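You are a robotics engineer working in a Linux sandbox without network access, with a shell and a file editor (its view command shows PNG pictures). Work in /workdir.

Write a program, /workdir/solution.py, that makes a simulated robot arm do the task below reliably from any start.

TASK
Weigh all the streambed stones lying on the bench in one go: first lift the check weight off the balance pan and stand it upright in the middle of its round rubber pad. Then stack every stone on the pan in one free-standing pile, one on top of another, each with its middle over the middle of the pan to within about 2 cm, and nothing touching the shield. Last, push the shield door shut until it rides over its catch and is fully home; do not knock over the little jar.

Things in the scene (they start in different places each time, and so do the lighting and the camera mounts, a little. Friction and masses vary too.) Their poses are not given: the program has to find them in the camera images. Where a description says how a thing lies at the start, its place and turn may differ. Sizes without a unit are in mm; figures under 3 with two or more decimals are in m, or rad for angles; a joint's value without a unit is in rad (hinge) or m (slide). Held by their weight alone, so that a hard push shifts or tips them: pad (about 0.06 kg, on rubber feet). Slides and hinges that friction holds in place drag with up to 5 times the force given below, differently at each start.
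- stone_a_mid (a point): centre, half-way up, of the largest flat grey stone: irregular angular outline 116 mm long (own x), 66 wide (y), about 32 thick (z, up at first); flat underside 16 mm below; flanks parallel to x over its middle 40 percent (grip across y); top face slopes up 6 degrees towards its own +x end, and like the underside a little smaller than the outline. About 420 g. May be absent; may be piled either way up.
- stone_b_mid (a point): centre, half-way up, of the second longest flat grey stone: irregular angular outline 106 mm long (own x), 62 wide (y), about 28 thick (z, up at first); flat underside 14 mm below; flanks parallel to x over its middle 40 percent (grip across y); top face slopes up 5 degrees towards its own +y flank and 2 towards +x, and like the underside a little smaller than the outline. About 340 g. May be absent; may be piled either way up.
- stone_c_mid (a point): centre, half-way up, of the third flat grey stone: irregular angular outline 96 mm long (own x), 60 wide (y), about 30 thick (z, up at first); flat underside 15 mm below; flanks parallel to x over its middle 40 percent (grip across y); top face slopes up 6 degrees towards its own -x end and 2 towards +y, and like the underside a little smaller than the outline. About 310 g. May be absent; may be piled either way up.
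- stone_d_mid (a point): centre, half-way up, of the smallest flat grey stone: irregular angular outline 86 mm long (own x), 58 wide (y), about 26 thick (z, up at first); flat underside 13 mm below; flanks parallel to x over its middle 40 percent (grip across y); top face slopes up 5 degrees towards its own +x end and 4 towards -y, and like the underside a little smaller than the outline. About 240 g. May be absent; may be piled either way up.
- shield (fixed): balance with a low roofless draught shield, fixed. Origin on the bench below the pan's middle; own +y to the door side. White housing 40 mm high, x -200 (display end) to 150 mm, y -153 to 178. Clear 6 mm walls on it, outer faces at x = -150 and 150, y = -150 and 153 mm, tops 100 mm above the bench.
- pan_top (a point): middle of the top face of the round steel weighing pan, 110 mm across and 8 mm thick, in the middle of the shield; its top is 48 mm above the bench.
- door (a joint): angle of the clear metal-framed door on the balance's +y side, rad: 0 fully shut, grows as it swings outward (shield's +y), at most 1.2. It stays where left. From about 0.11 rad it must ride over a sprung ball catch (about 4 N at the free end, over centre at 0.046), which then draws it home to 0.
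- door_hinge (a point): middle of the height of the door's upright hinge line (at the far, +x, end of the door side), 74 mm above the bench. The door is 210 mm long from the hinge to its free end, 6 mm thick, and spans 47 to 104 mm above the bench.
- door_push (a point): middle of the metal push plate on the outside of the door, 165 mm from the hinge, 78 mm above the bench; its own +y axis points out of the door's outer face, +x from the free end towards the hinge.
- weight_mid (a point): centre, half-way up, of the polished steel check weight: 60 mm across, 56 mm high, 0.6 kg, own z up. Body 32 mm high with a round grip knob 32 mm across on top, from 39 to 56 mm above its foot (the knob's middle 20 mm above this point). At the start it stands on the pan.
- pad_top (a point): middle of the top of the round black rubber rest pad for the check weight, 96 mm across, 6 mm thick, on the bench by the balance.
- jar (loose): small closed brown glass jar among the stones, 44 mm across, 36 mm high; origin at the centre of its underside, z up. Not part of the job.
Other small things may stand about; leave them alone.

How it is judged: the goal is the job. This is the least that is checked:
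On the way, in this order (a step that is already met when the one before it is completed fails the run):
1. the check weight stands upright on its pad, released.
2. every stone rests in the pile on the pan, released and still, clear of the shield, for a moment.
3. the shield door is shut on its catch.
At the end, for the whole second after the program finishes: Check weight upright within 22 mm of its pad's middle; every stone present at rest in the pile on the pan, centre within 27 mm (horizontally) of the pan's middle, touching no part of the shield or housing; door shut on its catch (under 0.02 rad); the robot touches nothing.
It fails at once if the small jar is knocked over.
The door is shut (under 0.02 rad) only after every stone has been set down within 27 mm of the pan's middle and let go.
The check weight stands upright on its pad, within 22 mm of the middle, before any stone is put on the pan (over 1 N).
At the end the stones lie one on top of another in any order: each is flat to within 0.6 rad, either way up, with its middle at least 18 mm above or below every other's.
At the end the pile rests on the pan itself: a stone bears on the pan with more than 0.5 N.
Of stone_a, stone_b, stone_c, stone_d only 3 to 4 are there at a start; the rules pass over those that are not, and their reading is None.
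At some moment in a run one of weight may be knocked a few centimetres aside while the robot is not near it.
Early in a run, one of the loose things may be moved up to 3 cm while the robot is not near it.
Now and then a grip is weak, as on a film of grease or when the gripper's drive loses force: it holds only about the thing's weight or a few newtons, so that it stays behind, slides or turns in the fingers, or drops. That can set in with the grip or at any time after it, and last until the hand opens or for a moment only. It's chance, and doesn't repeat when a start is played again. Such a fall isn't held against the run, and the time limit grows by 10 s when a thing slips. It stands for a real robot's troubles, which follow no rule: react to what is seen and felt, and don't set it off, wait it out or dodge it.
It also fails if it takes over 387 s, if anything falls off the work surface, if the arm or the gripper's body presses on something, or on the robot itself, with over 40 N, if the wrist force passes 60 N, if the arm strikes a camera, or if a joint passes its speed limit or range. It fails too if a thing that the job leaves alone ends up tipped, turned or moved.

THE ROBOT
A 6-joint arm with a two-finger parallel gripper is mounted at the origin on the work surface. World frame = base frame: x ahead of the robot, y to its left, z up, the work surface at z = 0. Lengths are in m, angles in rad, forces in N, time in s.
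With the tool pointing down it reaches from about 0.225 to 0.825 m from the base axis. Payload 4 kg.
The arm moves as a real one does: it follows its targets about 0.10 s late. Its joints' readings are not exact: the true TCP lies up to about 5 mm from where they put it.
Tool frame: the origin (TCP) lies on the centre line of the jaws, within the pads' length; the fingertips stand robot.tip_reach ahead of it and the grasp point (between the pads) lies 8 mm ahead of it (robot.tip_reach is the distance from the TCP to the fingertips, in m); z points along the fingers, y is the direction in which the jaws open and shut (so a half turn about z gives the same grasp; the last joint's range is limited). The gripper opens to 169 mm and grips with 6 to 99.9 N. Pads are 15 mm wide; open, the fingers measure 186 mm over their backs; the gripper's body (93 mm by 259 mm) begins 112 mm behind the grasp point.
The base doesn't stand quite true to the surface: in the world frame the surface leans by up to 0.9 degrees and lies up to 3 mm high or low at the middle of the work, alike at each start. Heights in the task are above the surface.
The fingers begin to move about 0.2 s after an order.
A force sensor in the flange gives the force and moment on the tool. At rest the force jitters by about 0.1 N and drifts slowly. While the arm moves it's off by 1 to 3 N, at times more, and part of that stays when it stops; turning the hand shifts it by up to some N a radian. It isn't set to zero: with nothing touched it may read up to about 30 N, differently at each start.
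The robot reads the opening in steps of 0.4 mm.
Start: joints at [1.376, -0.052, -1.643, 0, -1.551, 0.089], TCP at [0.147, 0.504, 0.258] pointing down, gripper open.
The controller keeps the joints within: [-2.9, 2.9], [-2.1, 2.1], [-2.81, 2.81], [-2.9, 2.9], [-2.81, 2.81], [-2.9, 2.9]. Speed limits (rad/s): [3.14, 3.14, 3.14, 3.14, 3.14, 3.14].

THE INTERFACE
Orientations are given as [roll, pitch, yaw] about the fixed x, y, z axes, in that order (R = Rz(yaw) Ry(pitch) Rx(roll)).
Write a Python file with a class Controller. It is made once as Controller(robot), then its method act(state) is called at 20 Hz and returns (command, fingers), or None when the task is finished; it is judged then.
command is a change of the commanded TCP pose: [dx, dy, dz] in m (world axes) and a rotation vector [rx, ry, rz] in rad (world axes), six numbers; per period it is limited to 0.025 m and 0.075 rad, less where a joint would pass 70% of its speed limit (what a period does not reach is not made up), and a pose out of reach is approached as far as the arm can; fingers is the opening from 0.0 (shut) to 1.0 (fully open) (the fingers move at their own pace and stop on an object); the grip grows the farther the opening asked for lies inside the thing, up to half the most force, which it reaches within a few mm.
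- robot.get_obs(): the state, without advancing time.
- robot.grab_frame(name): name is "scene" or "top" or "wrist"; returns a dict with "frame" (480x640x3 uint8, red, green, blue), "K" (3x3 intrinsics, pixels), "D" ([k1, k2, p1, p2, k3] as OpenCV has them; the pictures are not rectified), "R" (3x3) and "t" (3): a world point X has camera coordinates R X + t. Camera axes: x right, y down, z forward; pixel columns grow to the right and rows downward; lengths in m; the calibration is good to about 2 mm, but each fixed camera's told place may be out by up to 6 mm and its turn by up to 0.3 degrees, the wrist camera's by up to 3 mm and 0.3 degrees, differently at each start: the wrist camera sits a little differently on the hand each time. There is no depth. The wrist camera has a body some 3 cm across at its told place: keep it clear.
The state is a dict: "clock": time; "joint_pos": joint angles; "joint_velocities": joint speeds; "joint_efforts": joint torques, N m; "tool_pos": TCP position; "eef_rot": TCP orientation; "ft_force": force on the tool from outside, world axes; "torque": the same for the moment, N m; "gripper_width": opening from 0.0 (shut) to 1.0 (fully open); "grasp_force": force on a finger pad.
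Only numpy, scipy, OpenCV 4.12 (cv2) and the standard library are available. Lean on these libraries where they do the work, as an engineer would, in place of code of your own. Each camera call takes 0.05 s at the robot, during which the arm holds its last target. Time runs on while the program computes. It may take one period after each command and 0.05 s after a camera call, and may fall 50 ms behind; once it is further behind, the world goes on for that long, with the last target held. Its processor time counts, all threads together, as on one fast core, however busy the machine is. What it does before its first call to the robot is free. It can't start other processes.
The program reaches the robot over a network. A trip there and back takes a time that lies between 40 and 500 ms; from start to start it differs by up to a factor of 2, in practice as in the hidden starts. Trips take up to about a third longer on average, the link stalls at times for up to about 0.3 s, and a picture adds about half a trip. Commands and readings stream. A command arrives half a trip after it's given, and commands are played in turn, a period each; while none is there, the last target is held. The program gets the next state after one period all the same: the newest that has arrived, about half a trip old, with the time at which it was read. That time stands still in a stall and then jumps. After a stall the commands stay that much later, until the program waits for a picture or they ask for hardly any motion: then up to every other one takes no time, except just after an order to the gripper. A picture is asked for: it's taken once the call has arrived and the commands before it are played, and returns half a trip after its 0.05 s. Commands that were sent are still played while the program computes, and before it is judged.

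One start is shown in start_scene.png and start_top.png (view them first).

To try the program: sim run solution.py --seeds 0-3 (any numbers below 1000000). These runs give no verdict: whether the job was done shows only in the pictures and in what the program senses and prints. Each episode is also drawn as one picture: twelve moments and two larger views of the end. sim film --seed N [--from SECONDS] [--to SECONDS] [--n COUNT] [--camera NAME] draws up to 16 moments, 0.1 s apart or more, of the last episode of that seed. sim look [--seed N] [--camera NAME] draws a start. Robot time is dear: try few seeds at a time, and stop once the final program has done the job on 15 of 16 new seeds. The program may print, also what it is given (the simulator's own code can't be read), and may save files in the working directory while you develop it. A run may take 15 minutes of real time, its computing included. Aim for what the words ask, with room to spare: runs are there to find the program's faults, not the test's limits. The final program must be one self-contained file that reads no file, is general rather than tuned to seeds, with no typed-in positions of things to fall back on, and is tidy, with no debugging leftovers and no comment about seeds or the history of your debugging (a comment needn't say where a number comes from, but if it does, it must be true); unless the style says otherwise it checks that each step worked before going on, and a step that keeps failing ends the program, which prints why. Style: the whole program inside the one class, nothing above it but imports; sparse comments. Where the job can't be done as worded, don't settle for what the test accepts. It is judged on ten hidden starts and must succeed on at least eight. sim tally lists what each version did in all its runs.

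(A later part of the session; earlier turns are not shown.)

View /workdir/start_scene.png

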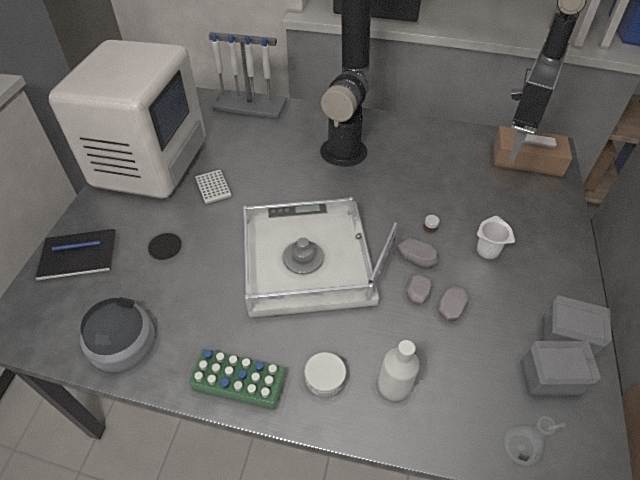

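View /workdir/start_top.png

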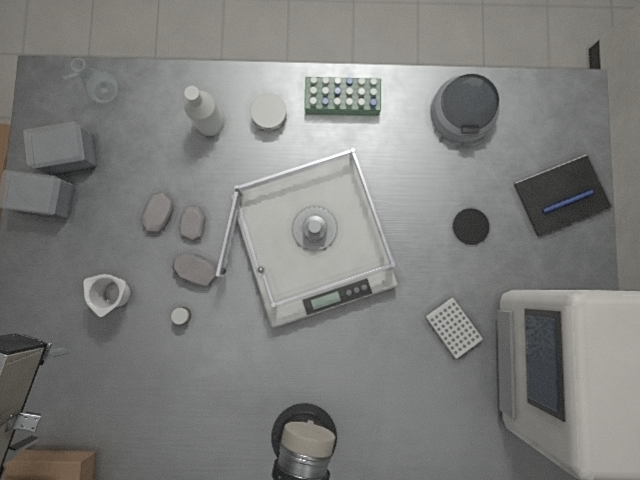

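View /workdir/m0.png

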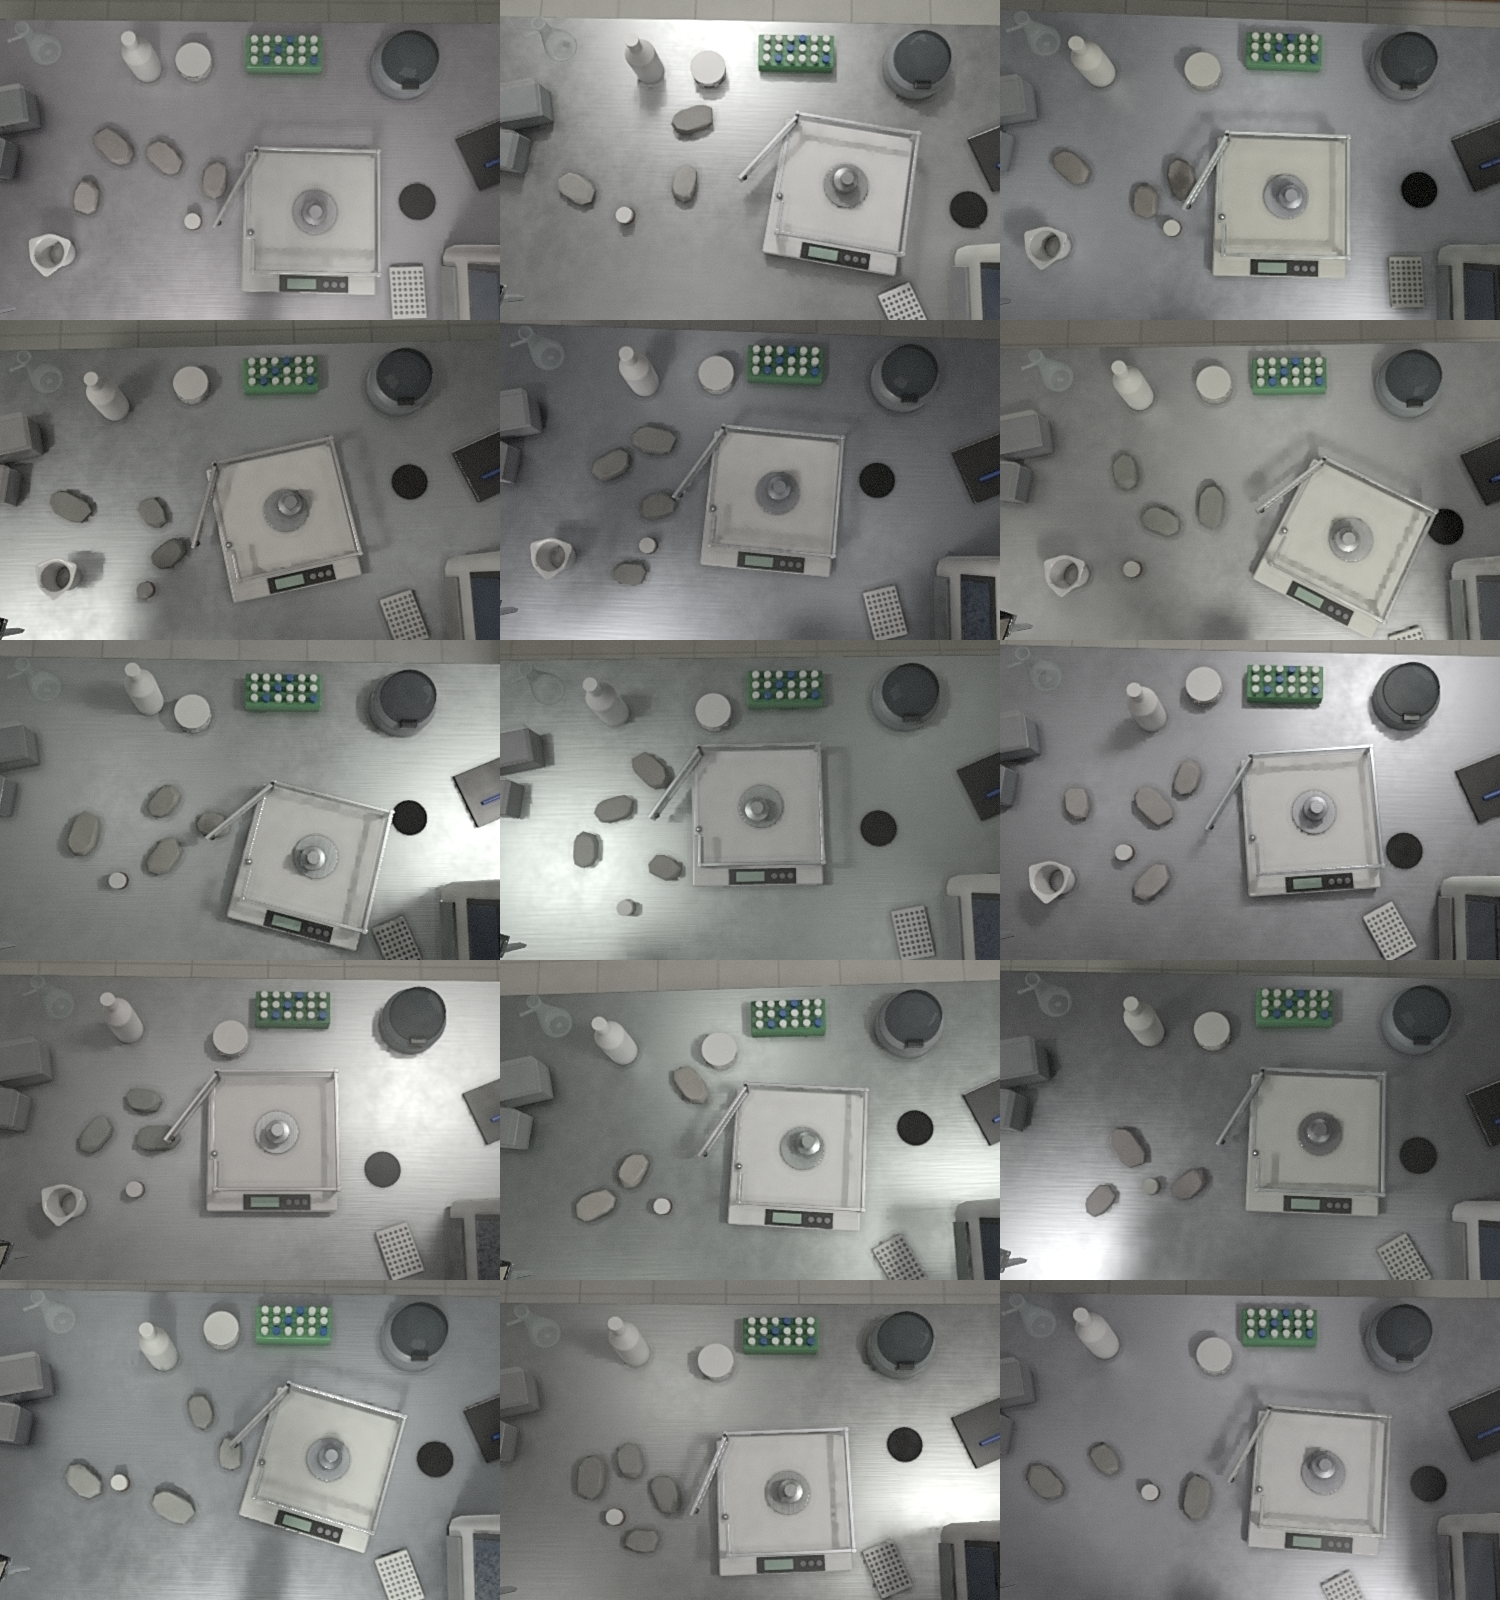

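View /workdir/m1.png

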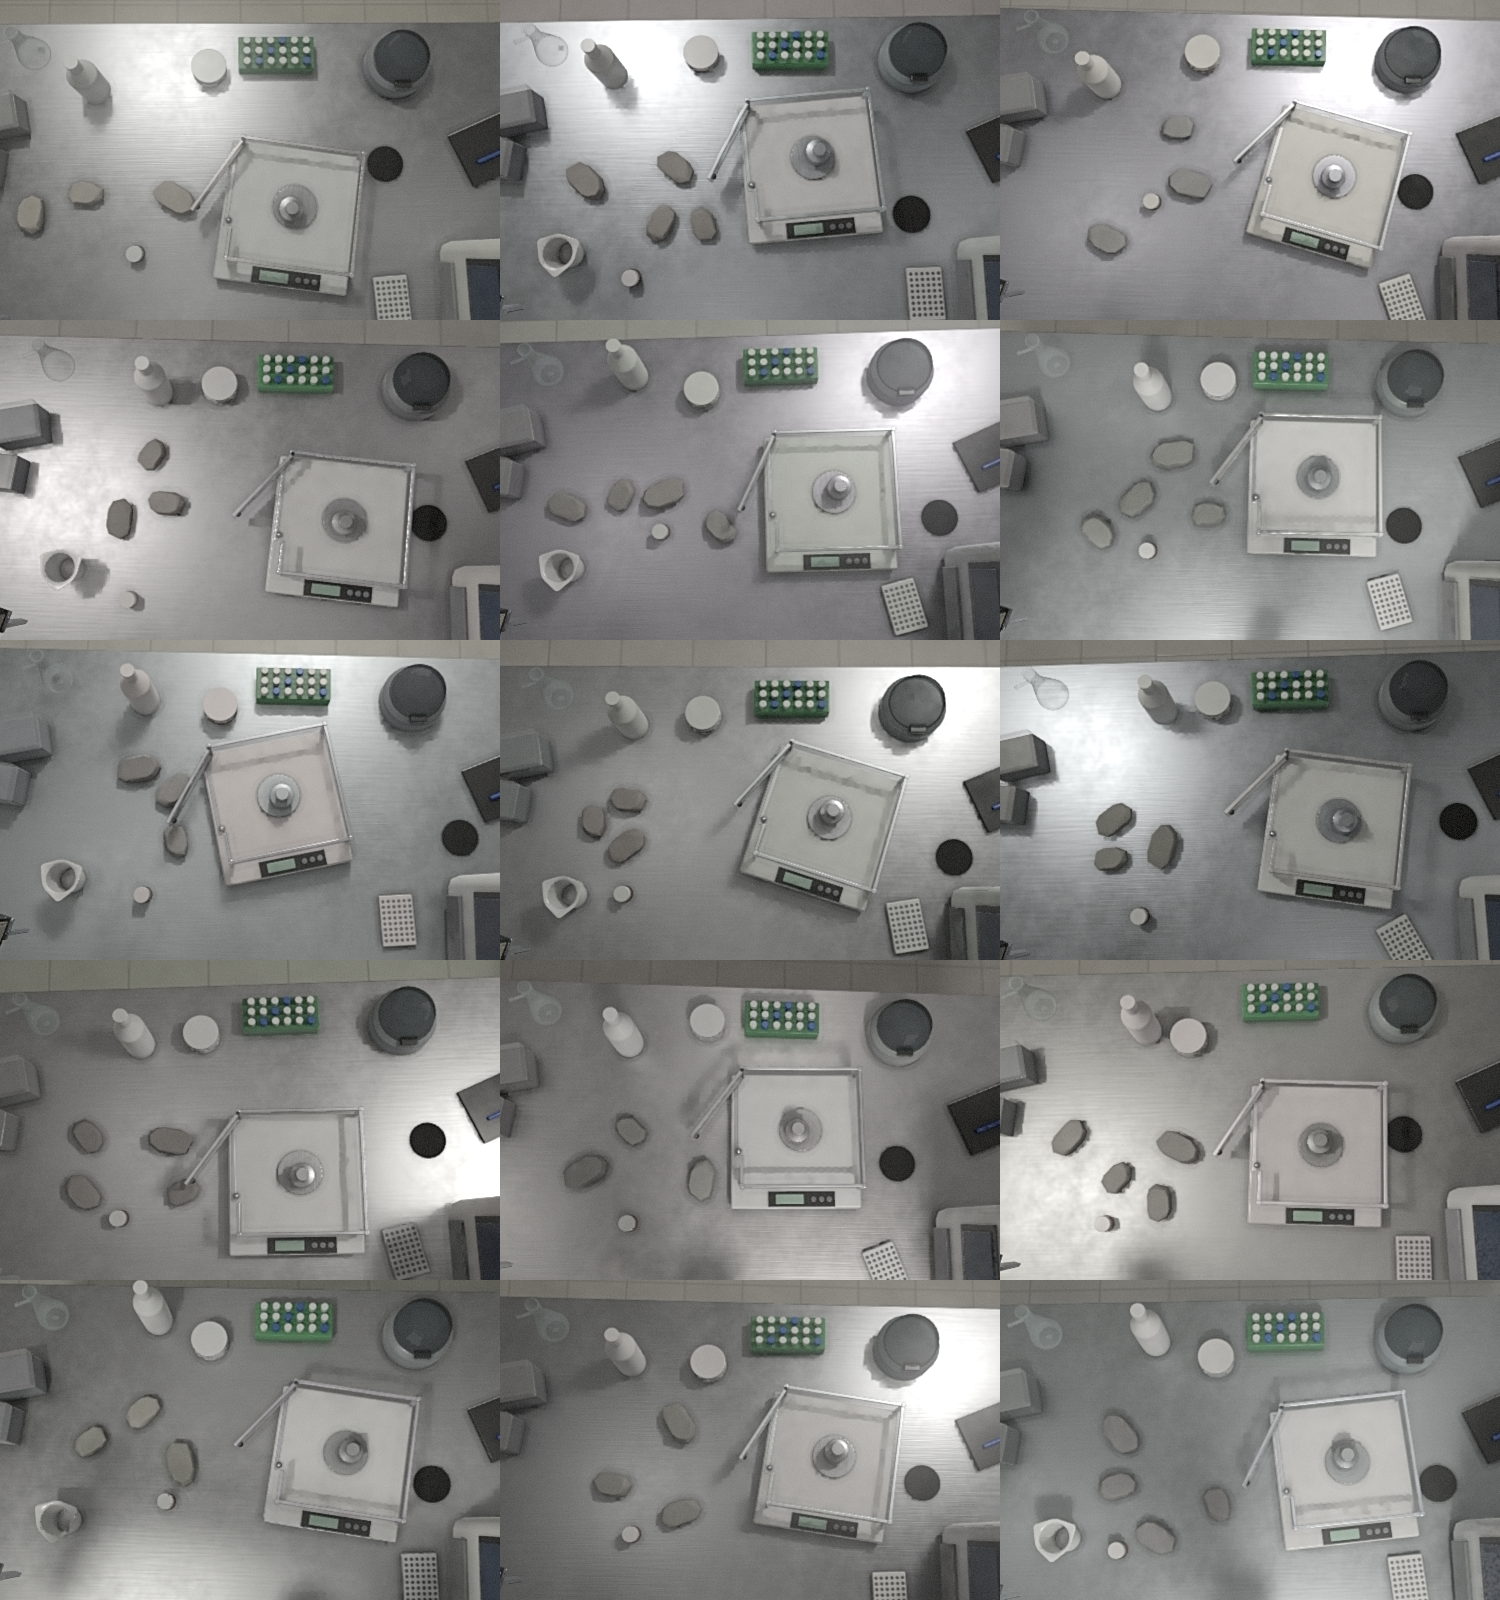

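```bash
cd /workdir; cat > u.py <<'E'
import cv2,numpy as np,pickle,glob
def proj(f,P):
    P=np.asarray(P,float); X=P.reshape(-1,3)@f['R'].T+f['t']; x=X[:,:2]/X[:,2:]; x=x*(1+f['D'][0]*(x**2).sum(1,keepdims=True))
    return (x*[f['K'][0,0],f['K'][1,1]]+f['K'][:2,2]).reshape(P.shape[:-1]+(2,))
def ortho(f,c,half,res,z,yaw=0):
    u=np.arange(-half,half,res); U,V=np.meshgrid(u,-u); cs,sn=np.cos(yaw),np.sin(yaw)
    P=np.dstack([c[0]+cs*U-sn*V,c[1]+sn*U+cs*V,0*U+z]); m=proj(f,P).astype('f4')
    return cv2.remap(f['frame'],m[...,0],m[...,1],cv2.INTER_CUBIC)
E
python3 -c "
from u import *
G=sorted(glob.glob('data/ex1*'))
a=pickle.load(open(G[0],'rb'))[0]; b=pickle.load(open(G[1],'rb'))[0]
def z(im,x,y,w,h,s): return cv2.resize(im[y:y+h,x:x+w,::-1],None,fx=s,fy=s,interpolation=cv2.INTER_CUBIC)
cv2.imwrite('m0.png',np.vstack([z(a[5]['frame'],80,0,420,260,3),z(b[5]['frame'],80,0,420,260,3)]))
cv2.imwrite('m1.png',np.vstack([z(a[7]['frame'],100,30,420,330,3),z(b[6]['frame'],180,170,420,200,3)]))
out=[]
for f in (a[0],b[0],a[5],b[5]):
  l=cv2.GaussianBlur(f['frame'].astype('f4')+3,(0,0),1.2); l=np.log(l)
  c=l[...,0]-l[...,2]; d=l[...,1]-(l[...,0]+l[...,2])/2
  out.append(np.hstack([np.clip(128+(v-np.median(v))*800,0,255) for v in (c,d)]))
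cv2.imwrite('m2.png',np.vstack(out))
"
```

View /workdir/m0.png

View /workdir/m1.png

View /workdir/m2.png

```text
[ WARN:0@0.175] global loadsave.cpp:1063 imwrite_ Unsupported depth image for selected encoder is fallbacked to CV_8U.
```

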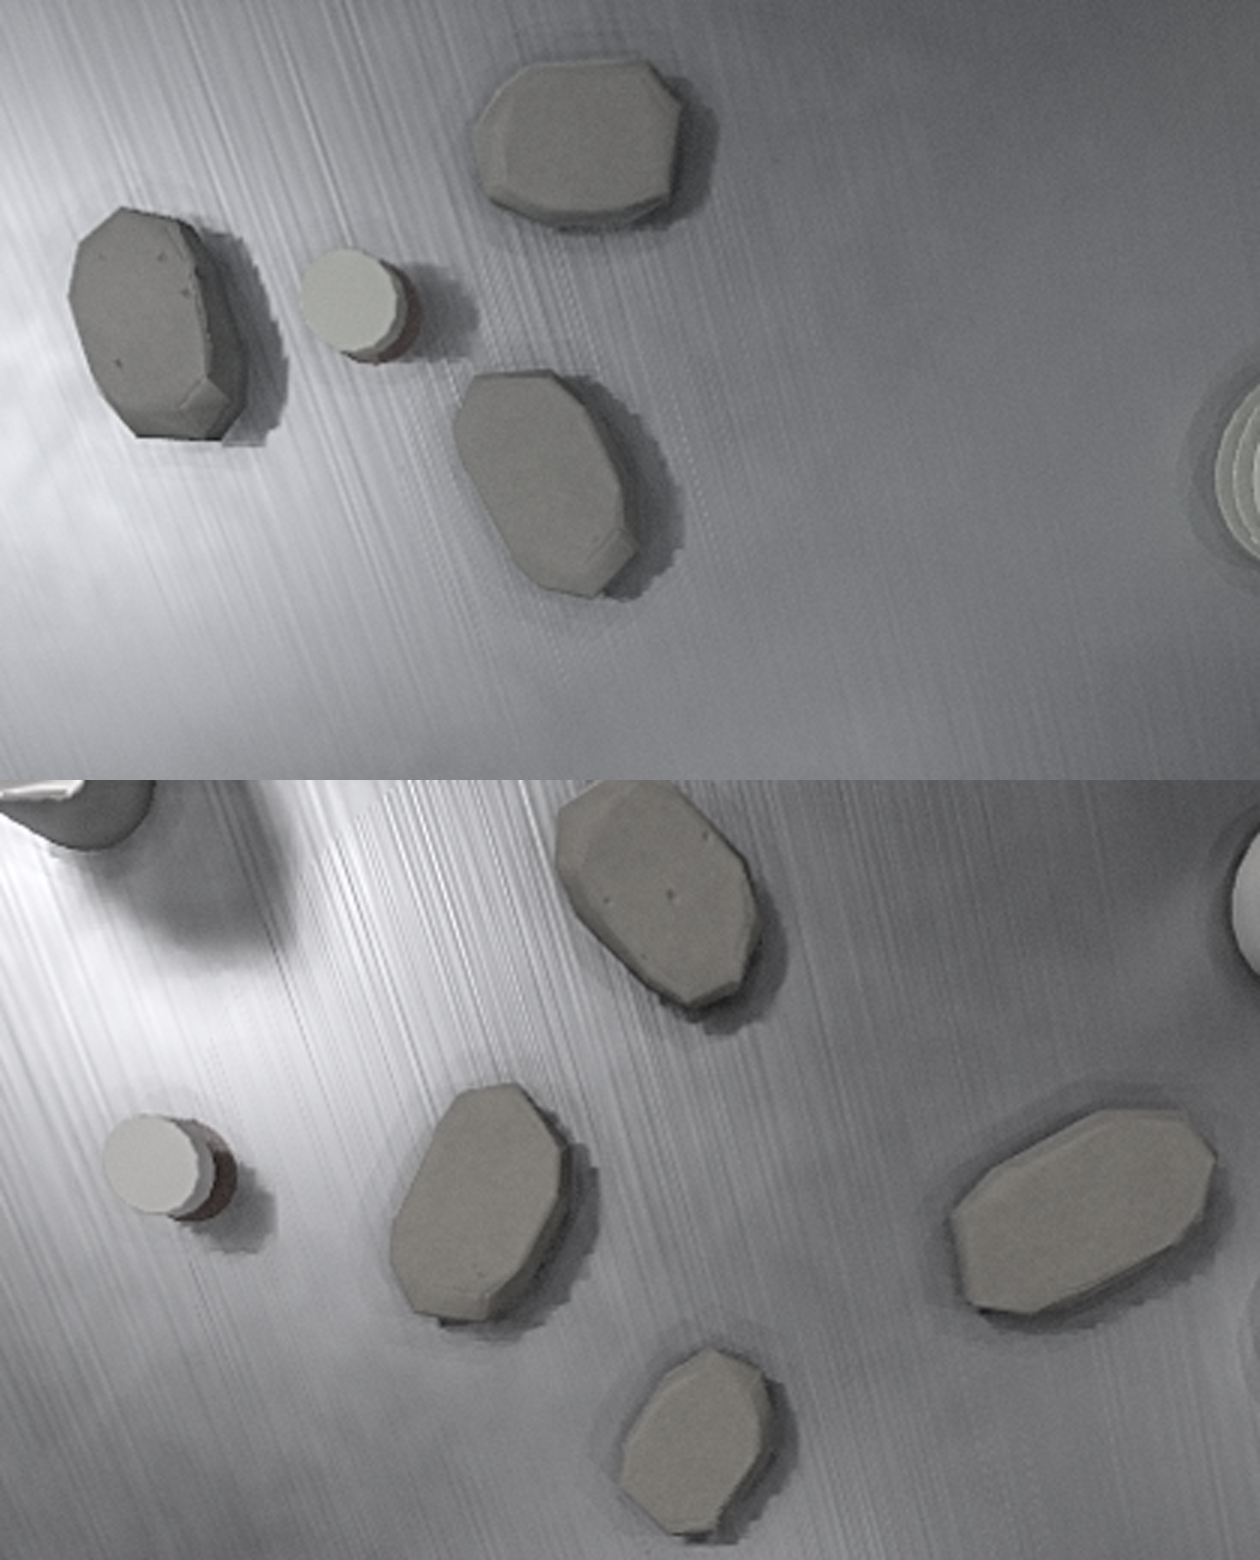

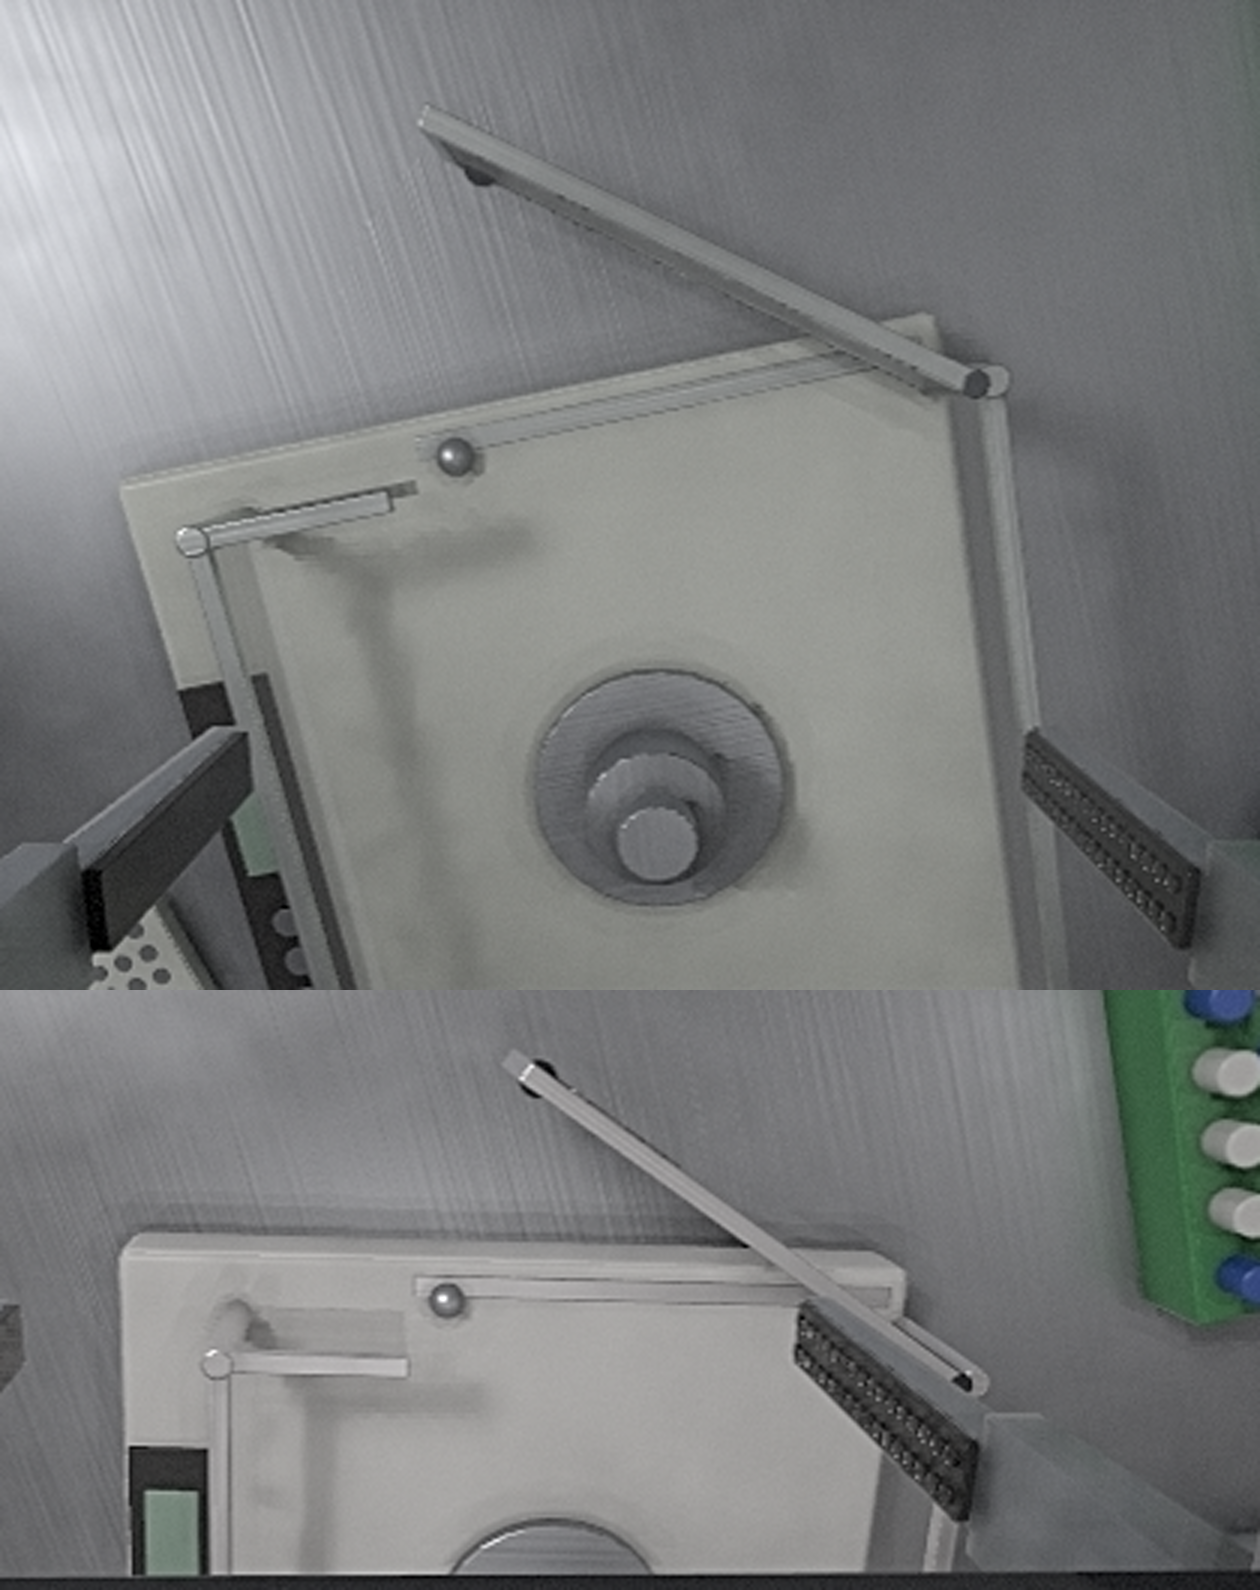

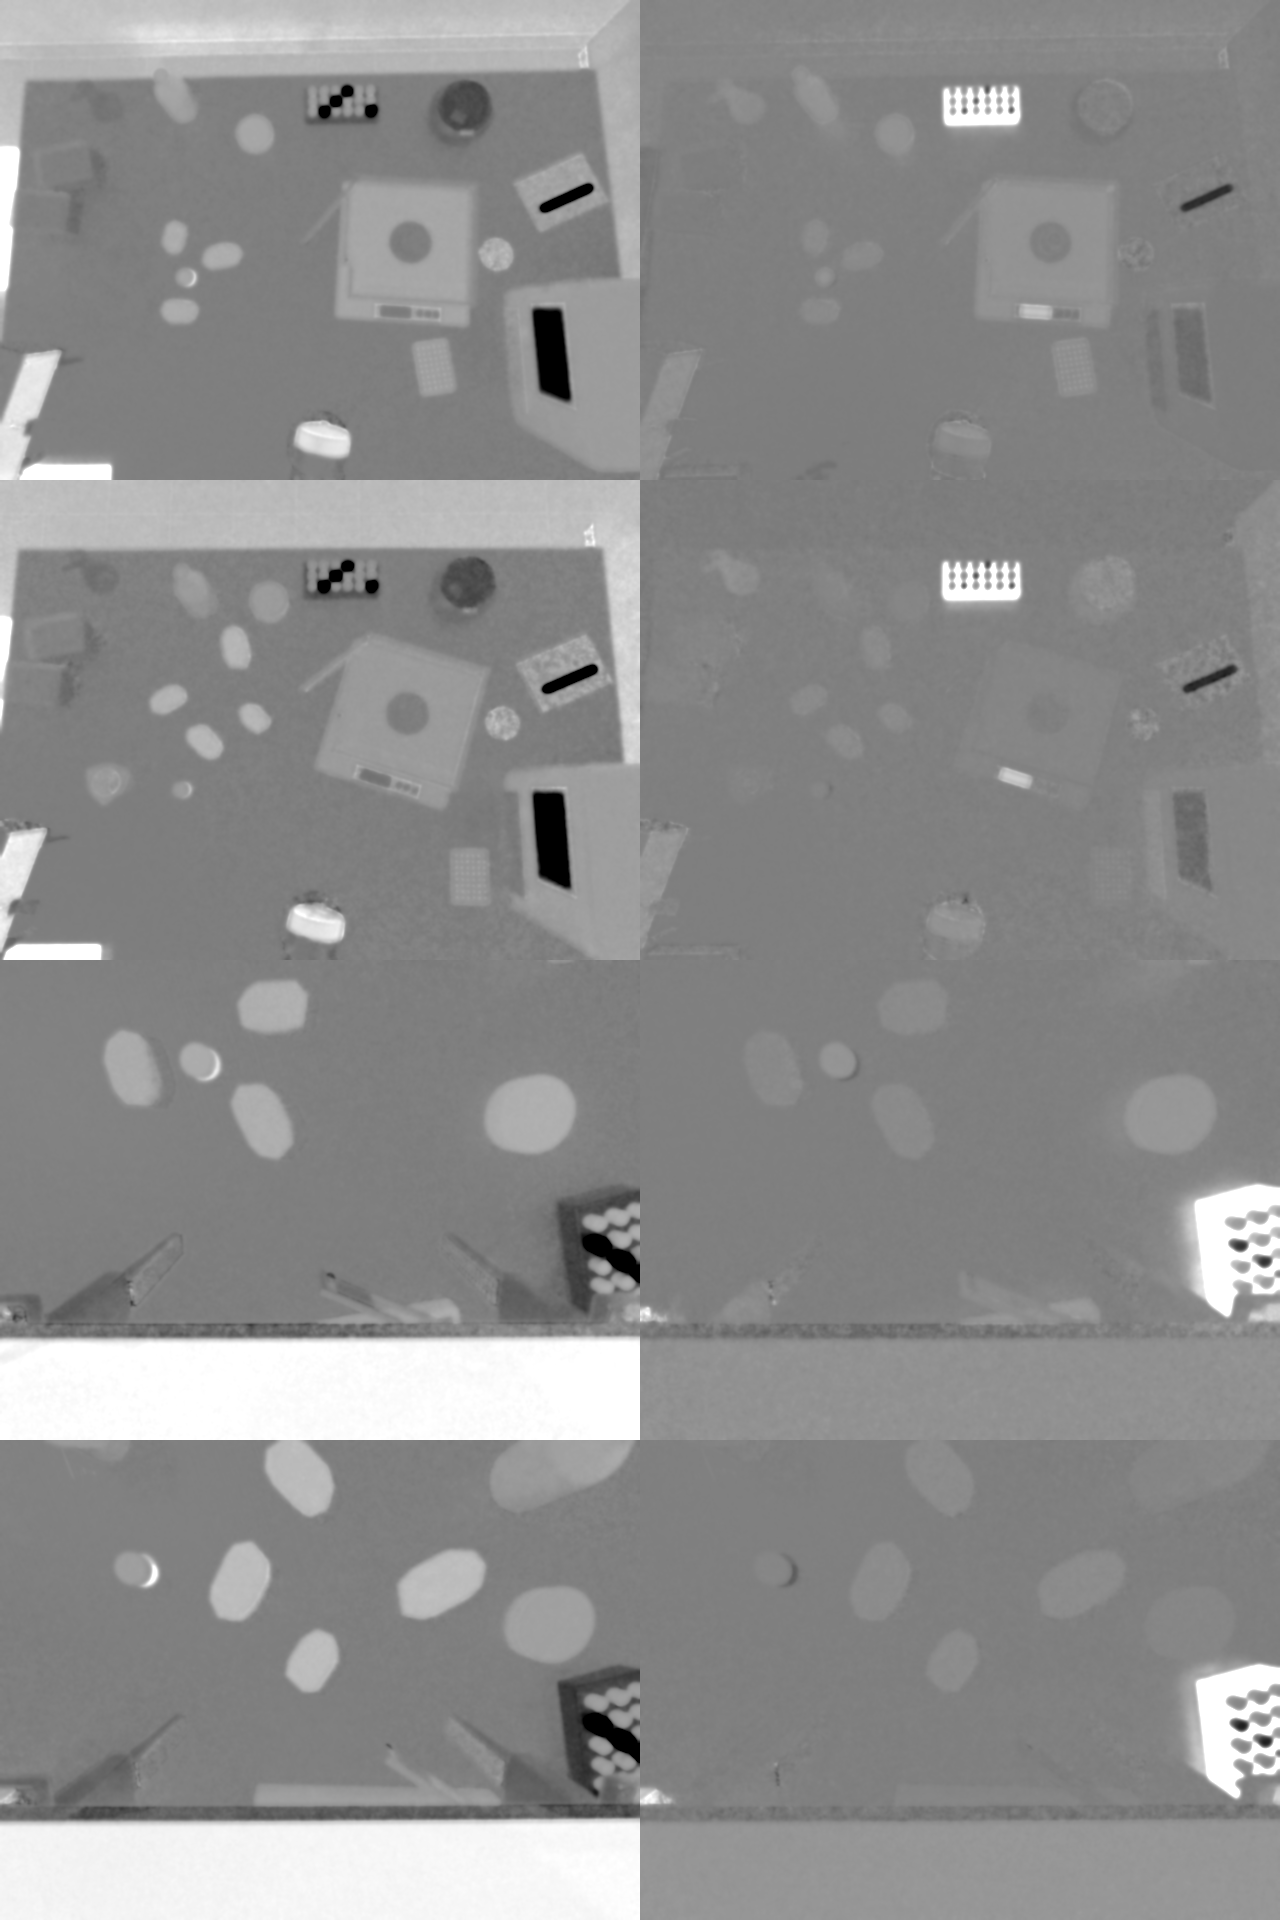

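```bash
cd /workdir; python3 -c "
from u import *
out=[]
for i in range(36):
  l=cv2.GaussianBlur(cv2.imread(f'looks/top_{i}.png')[50:370,60:560,::-1].astype('f4')+3,(0,0),1.0); l=np.log(l)
  c=l[...,0]-l[...,2]
  out.append(cv2.resize(np.clip(80+(c-np.percentile(c,35))*1200,0,255).astype('u1'),None,fx=.8,fy=.8,interpolation=cv2.INTER_AREA))
cv2.imwrite('m0.png',np.vstack([np.hstack(out[i:i+4]) for i in range(0,20,4)]))
cv2.imwrite('m1.png',np.vstack([np.hstack(out[i:i+4]) for i in range(20,36,4)]))
"
```

View /workdir/m0.png

View /workdir/m1.png

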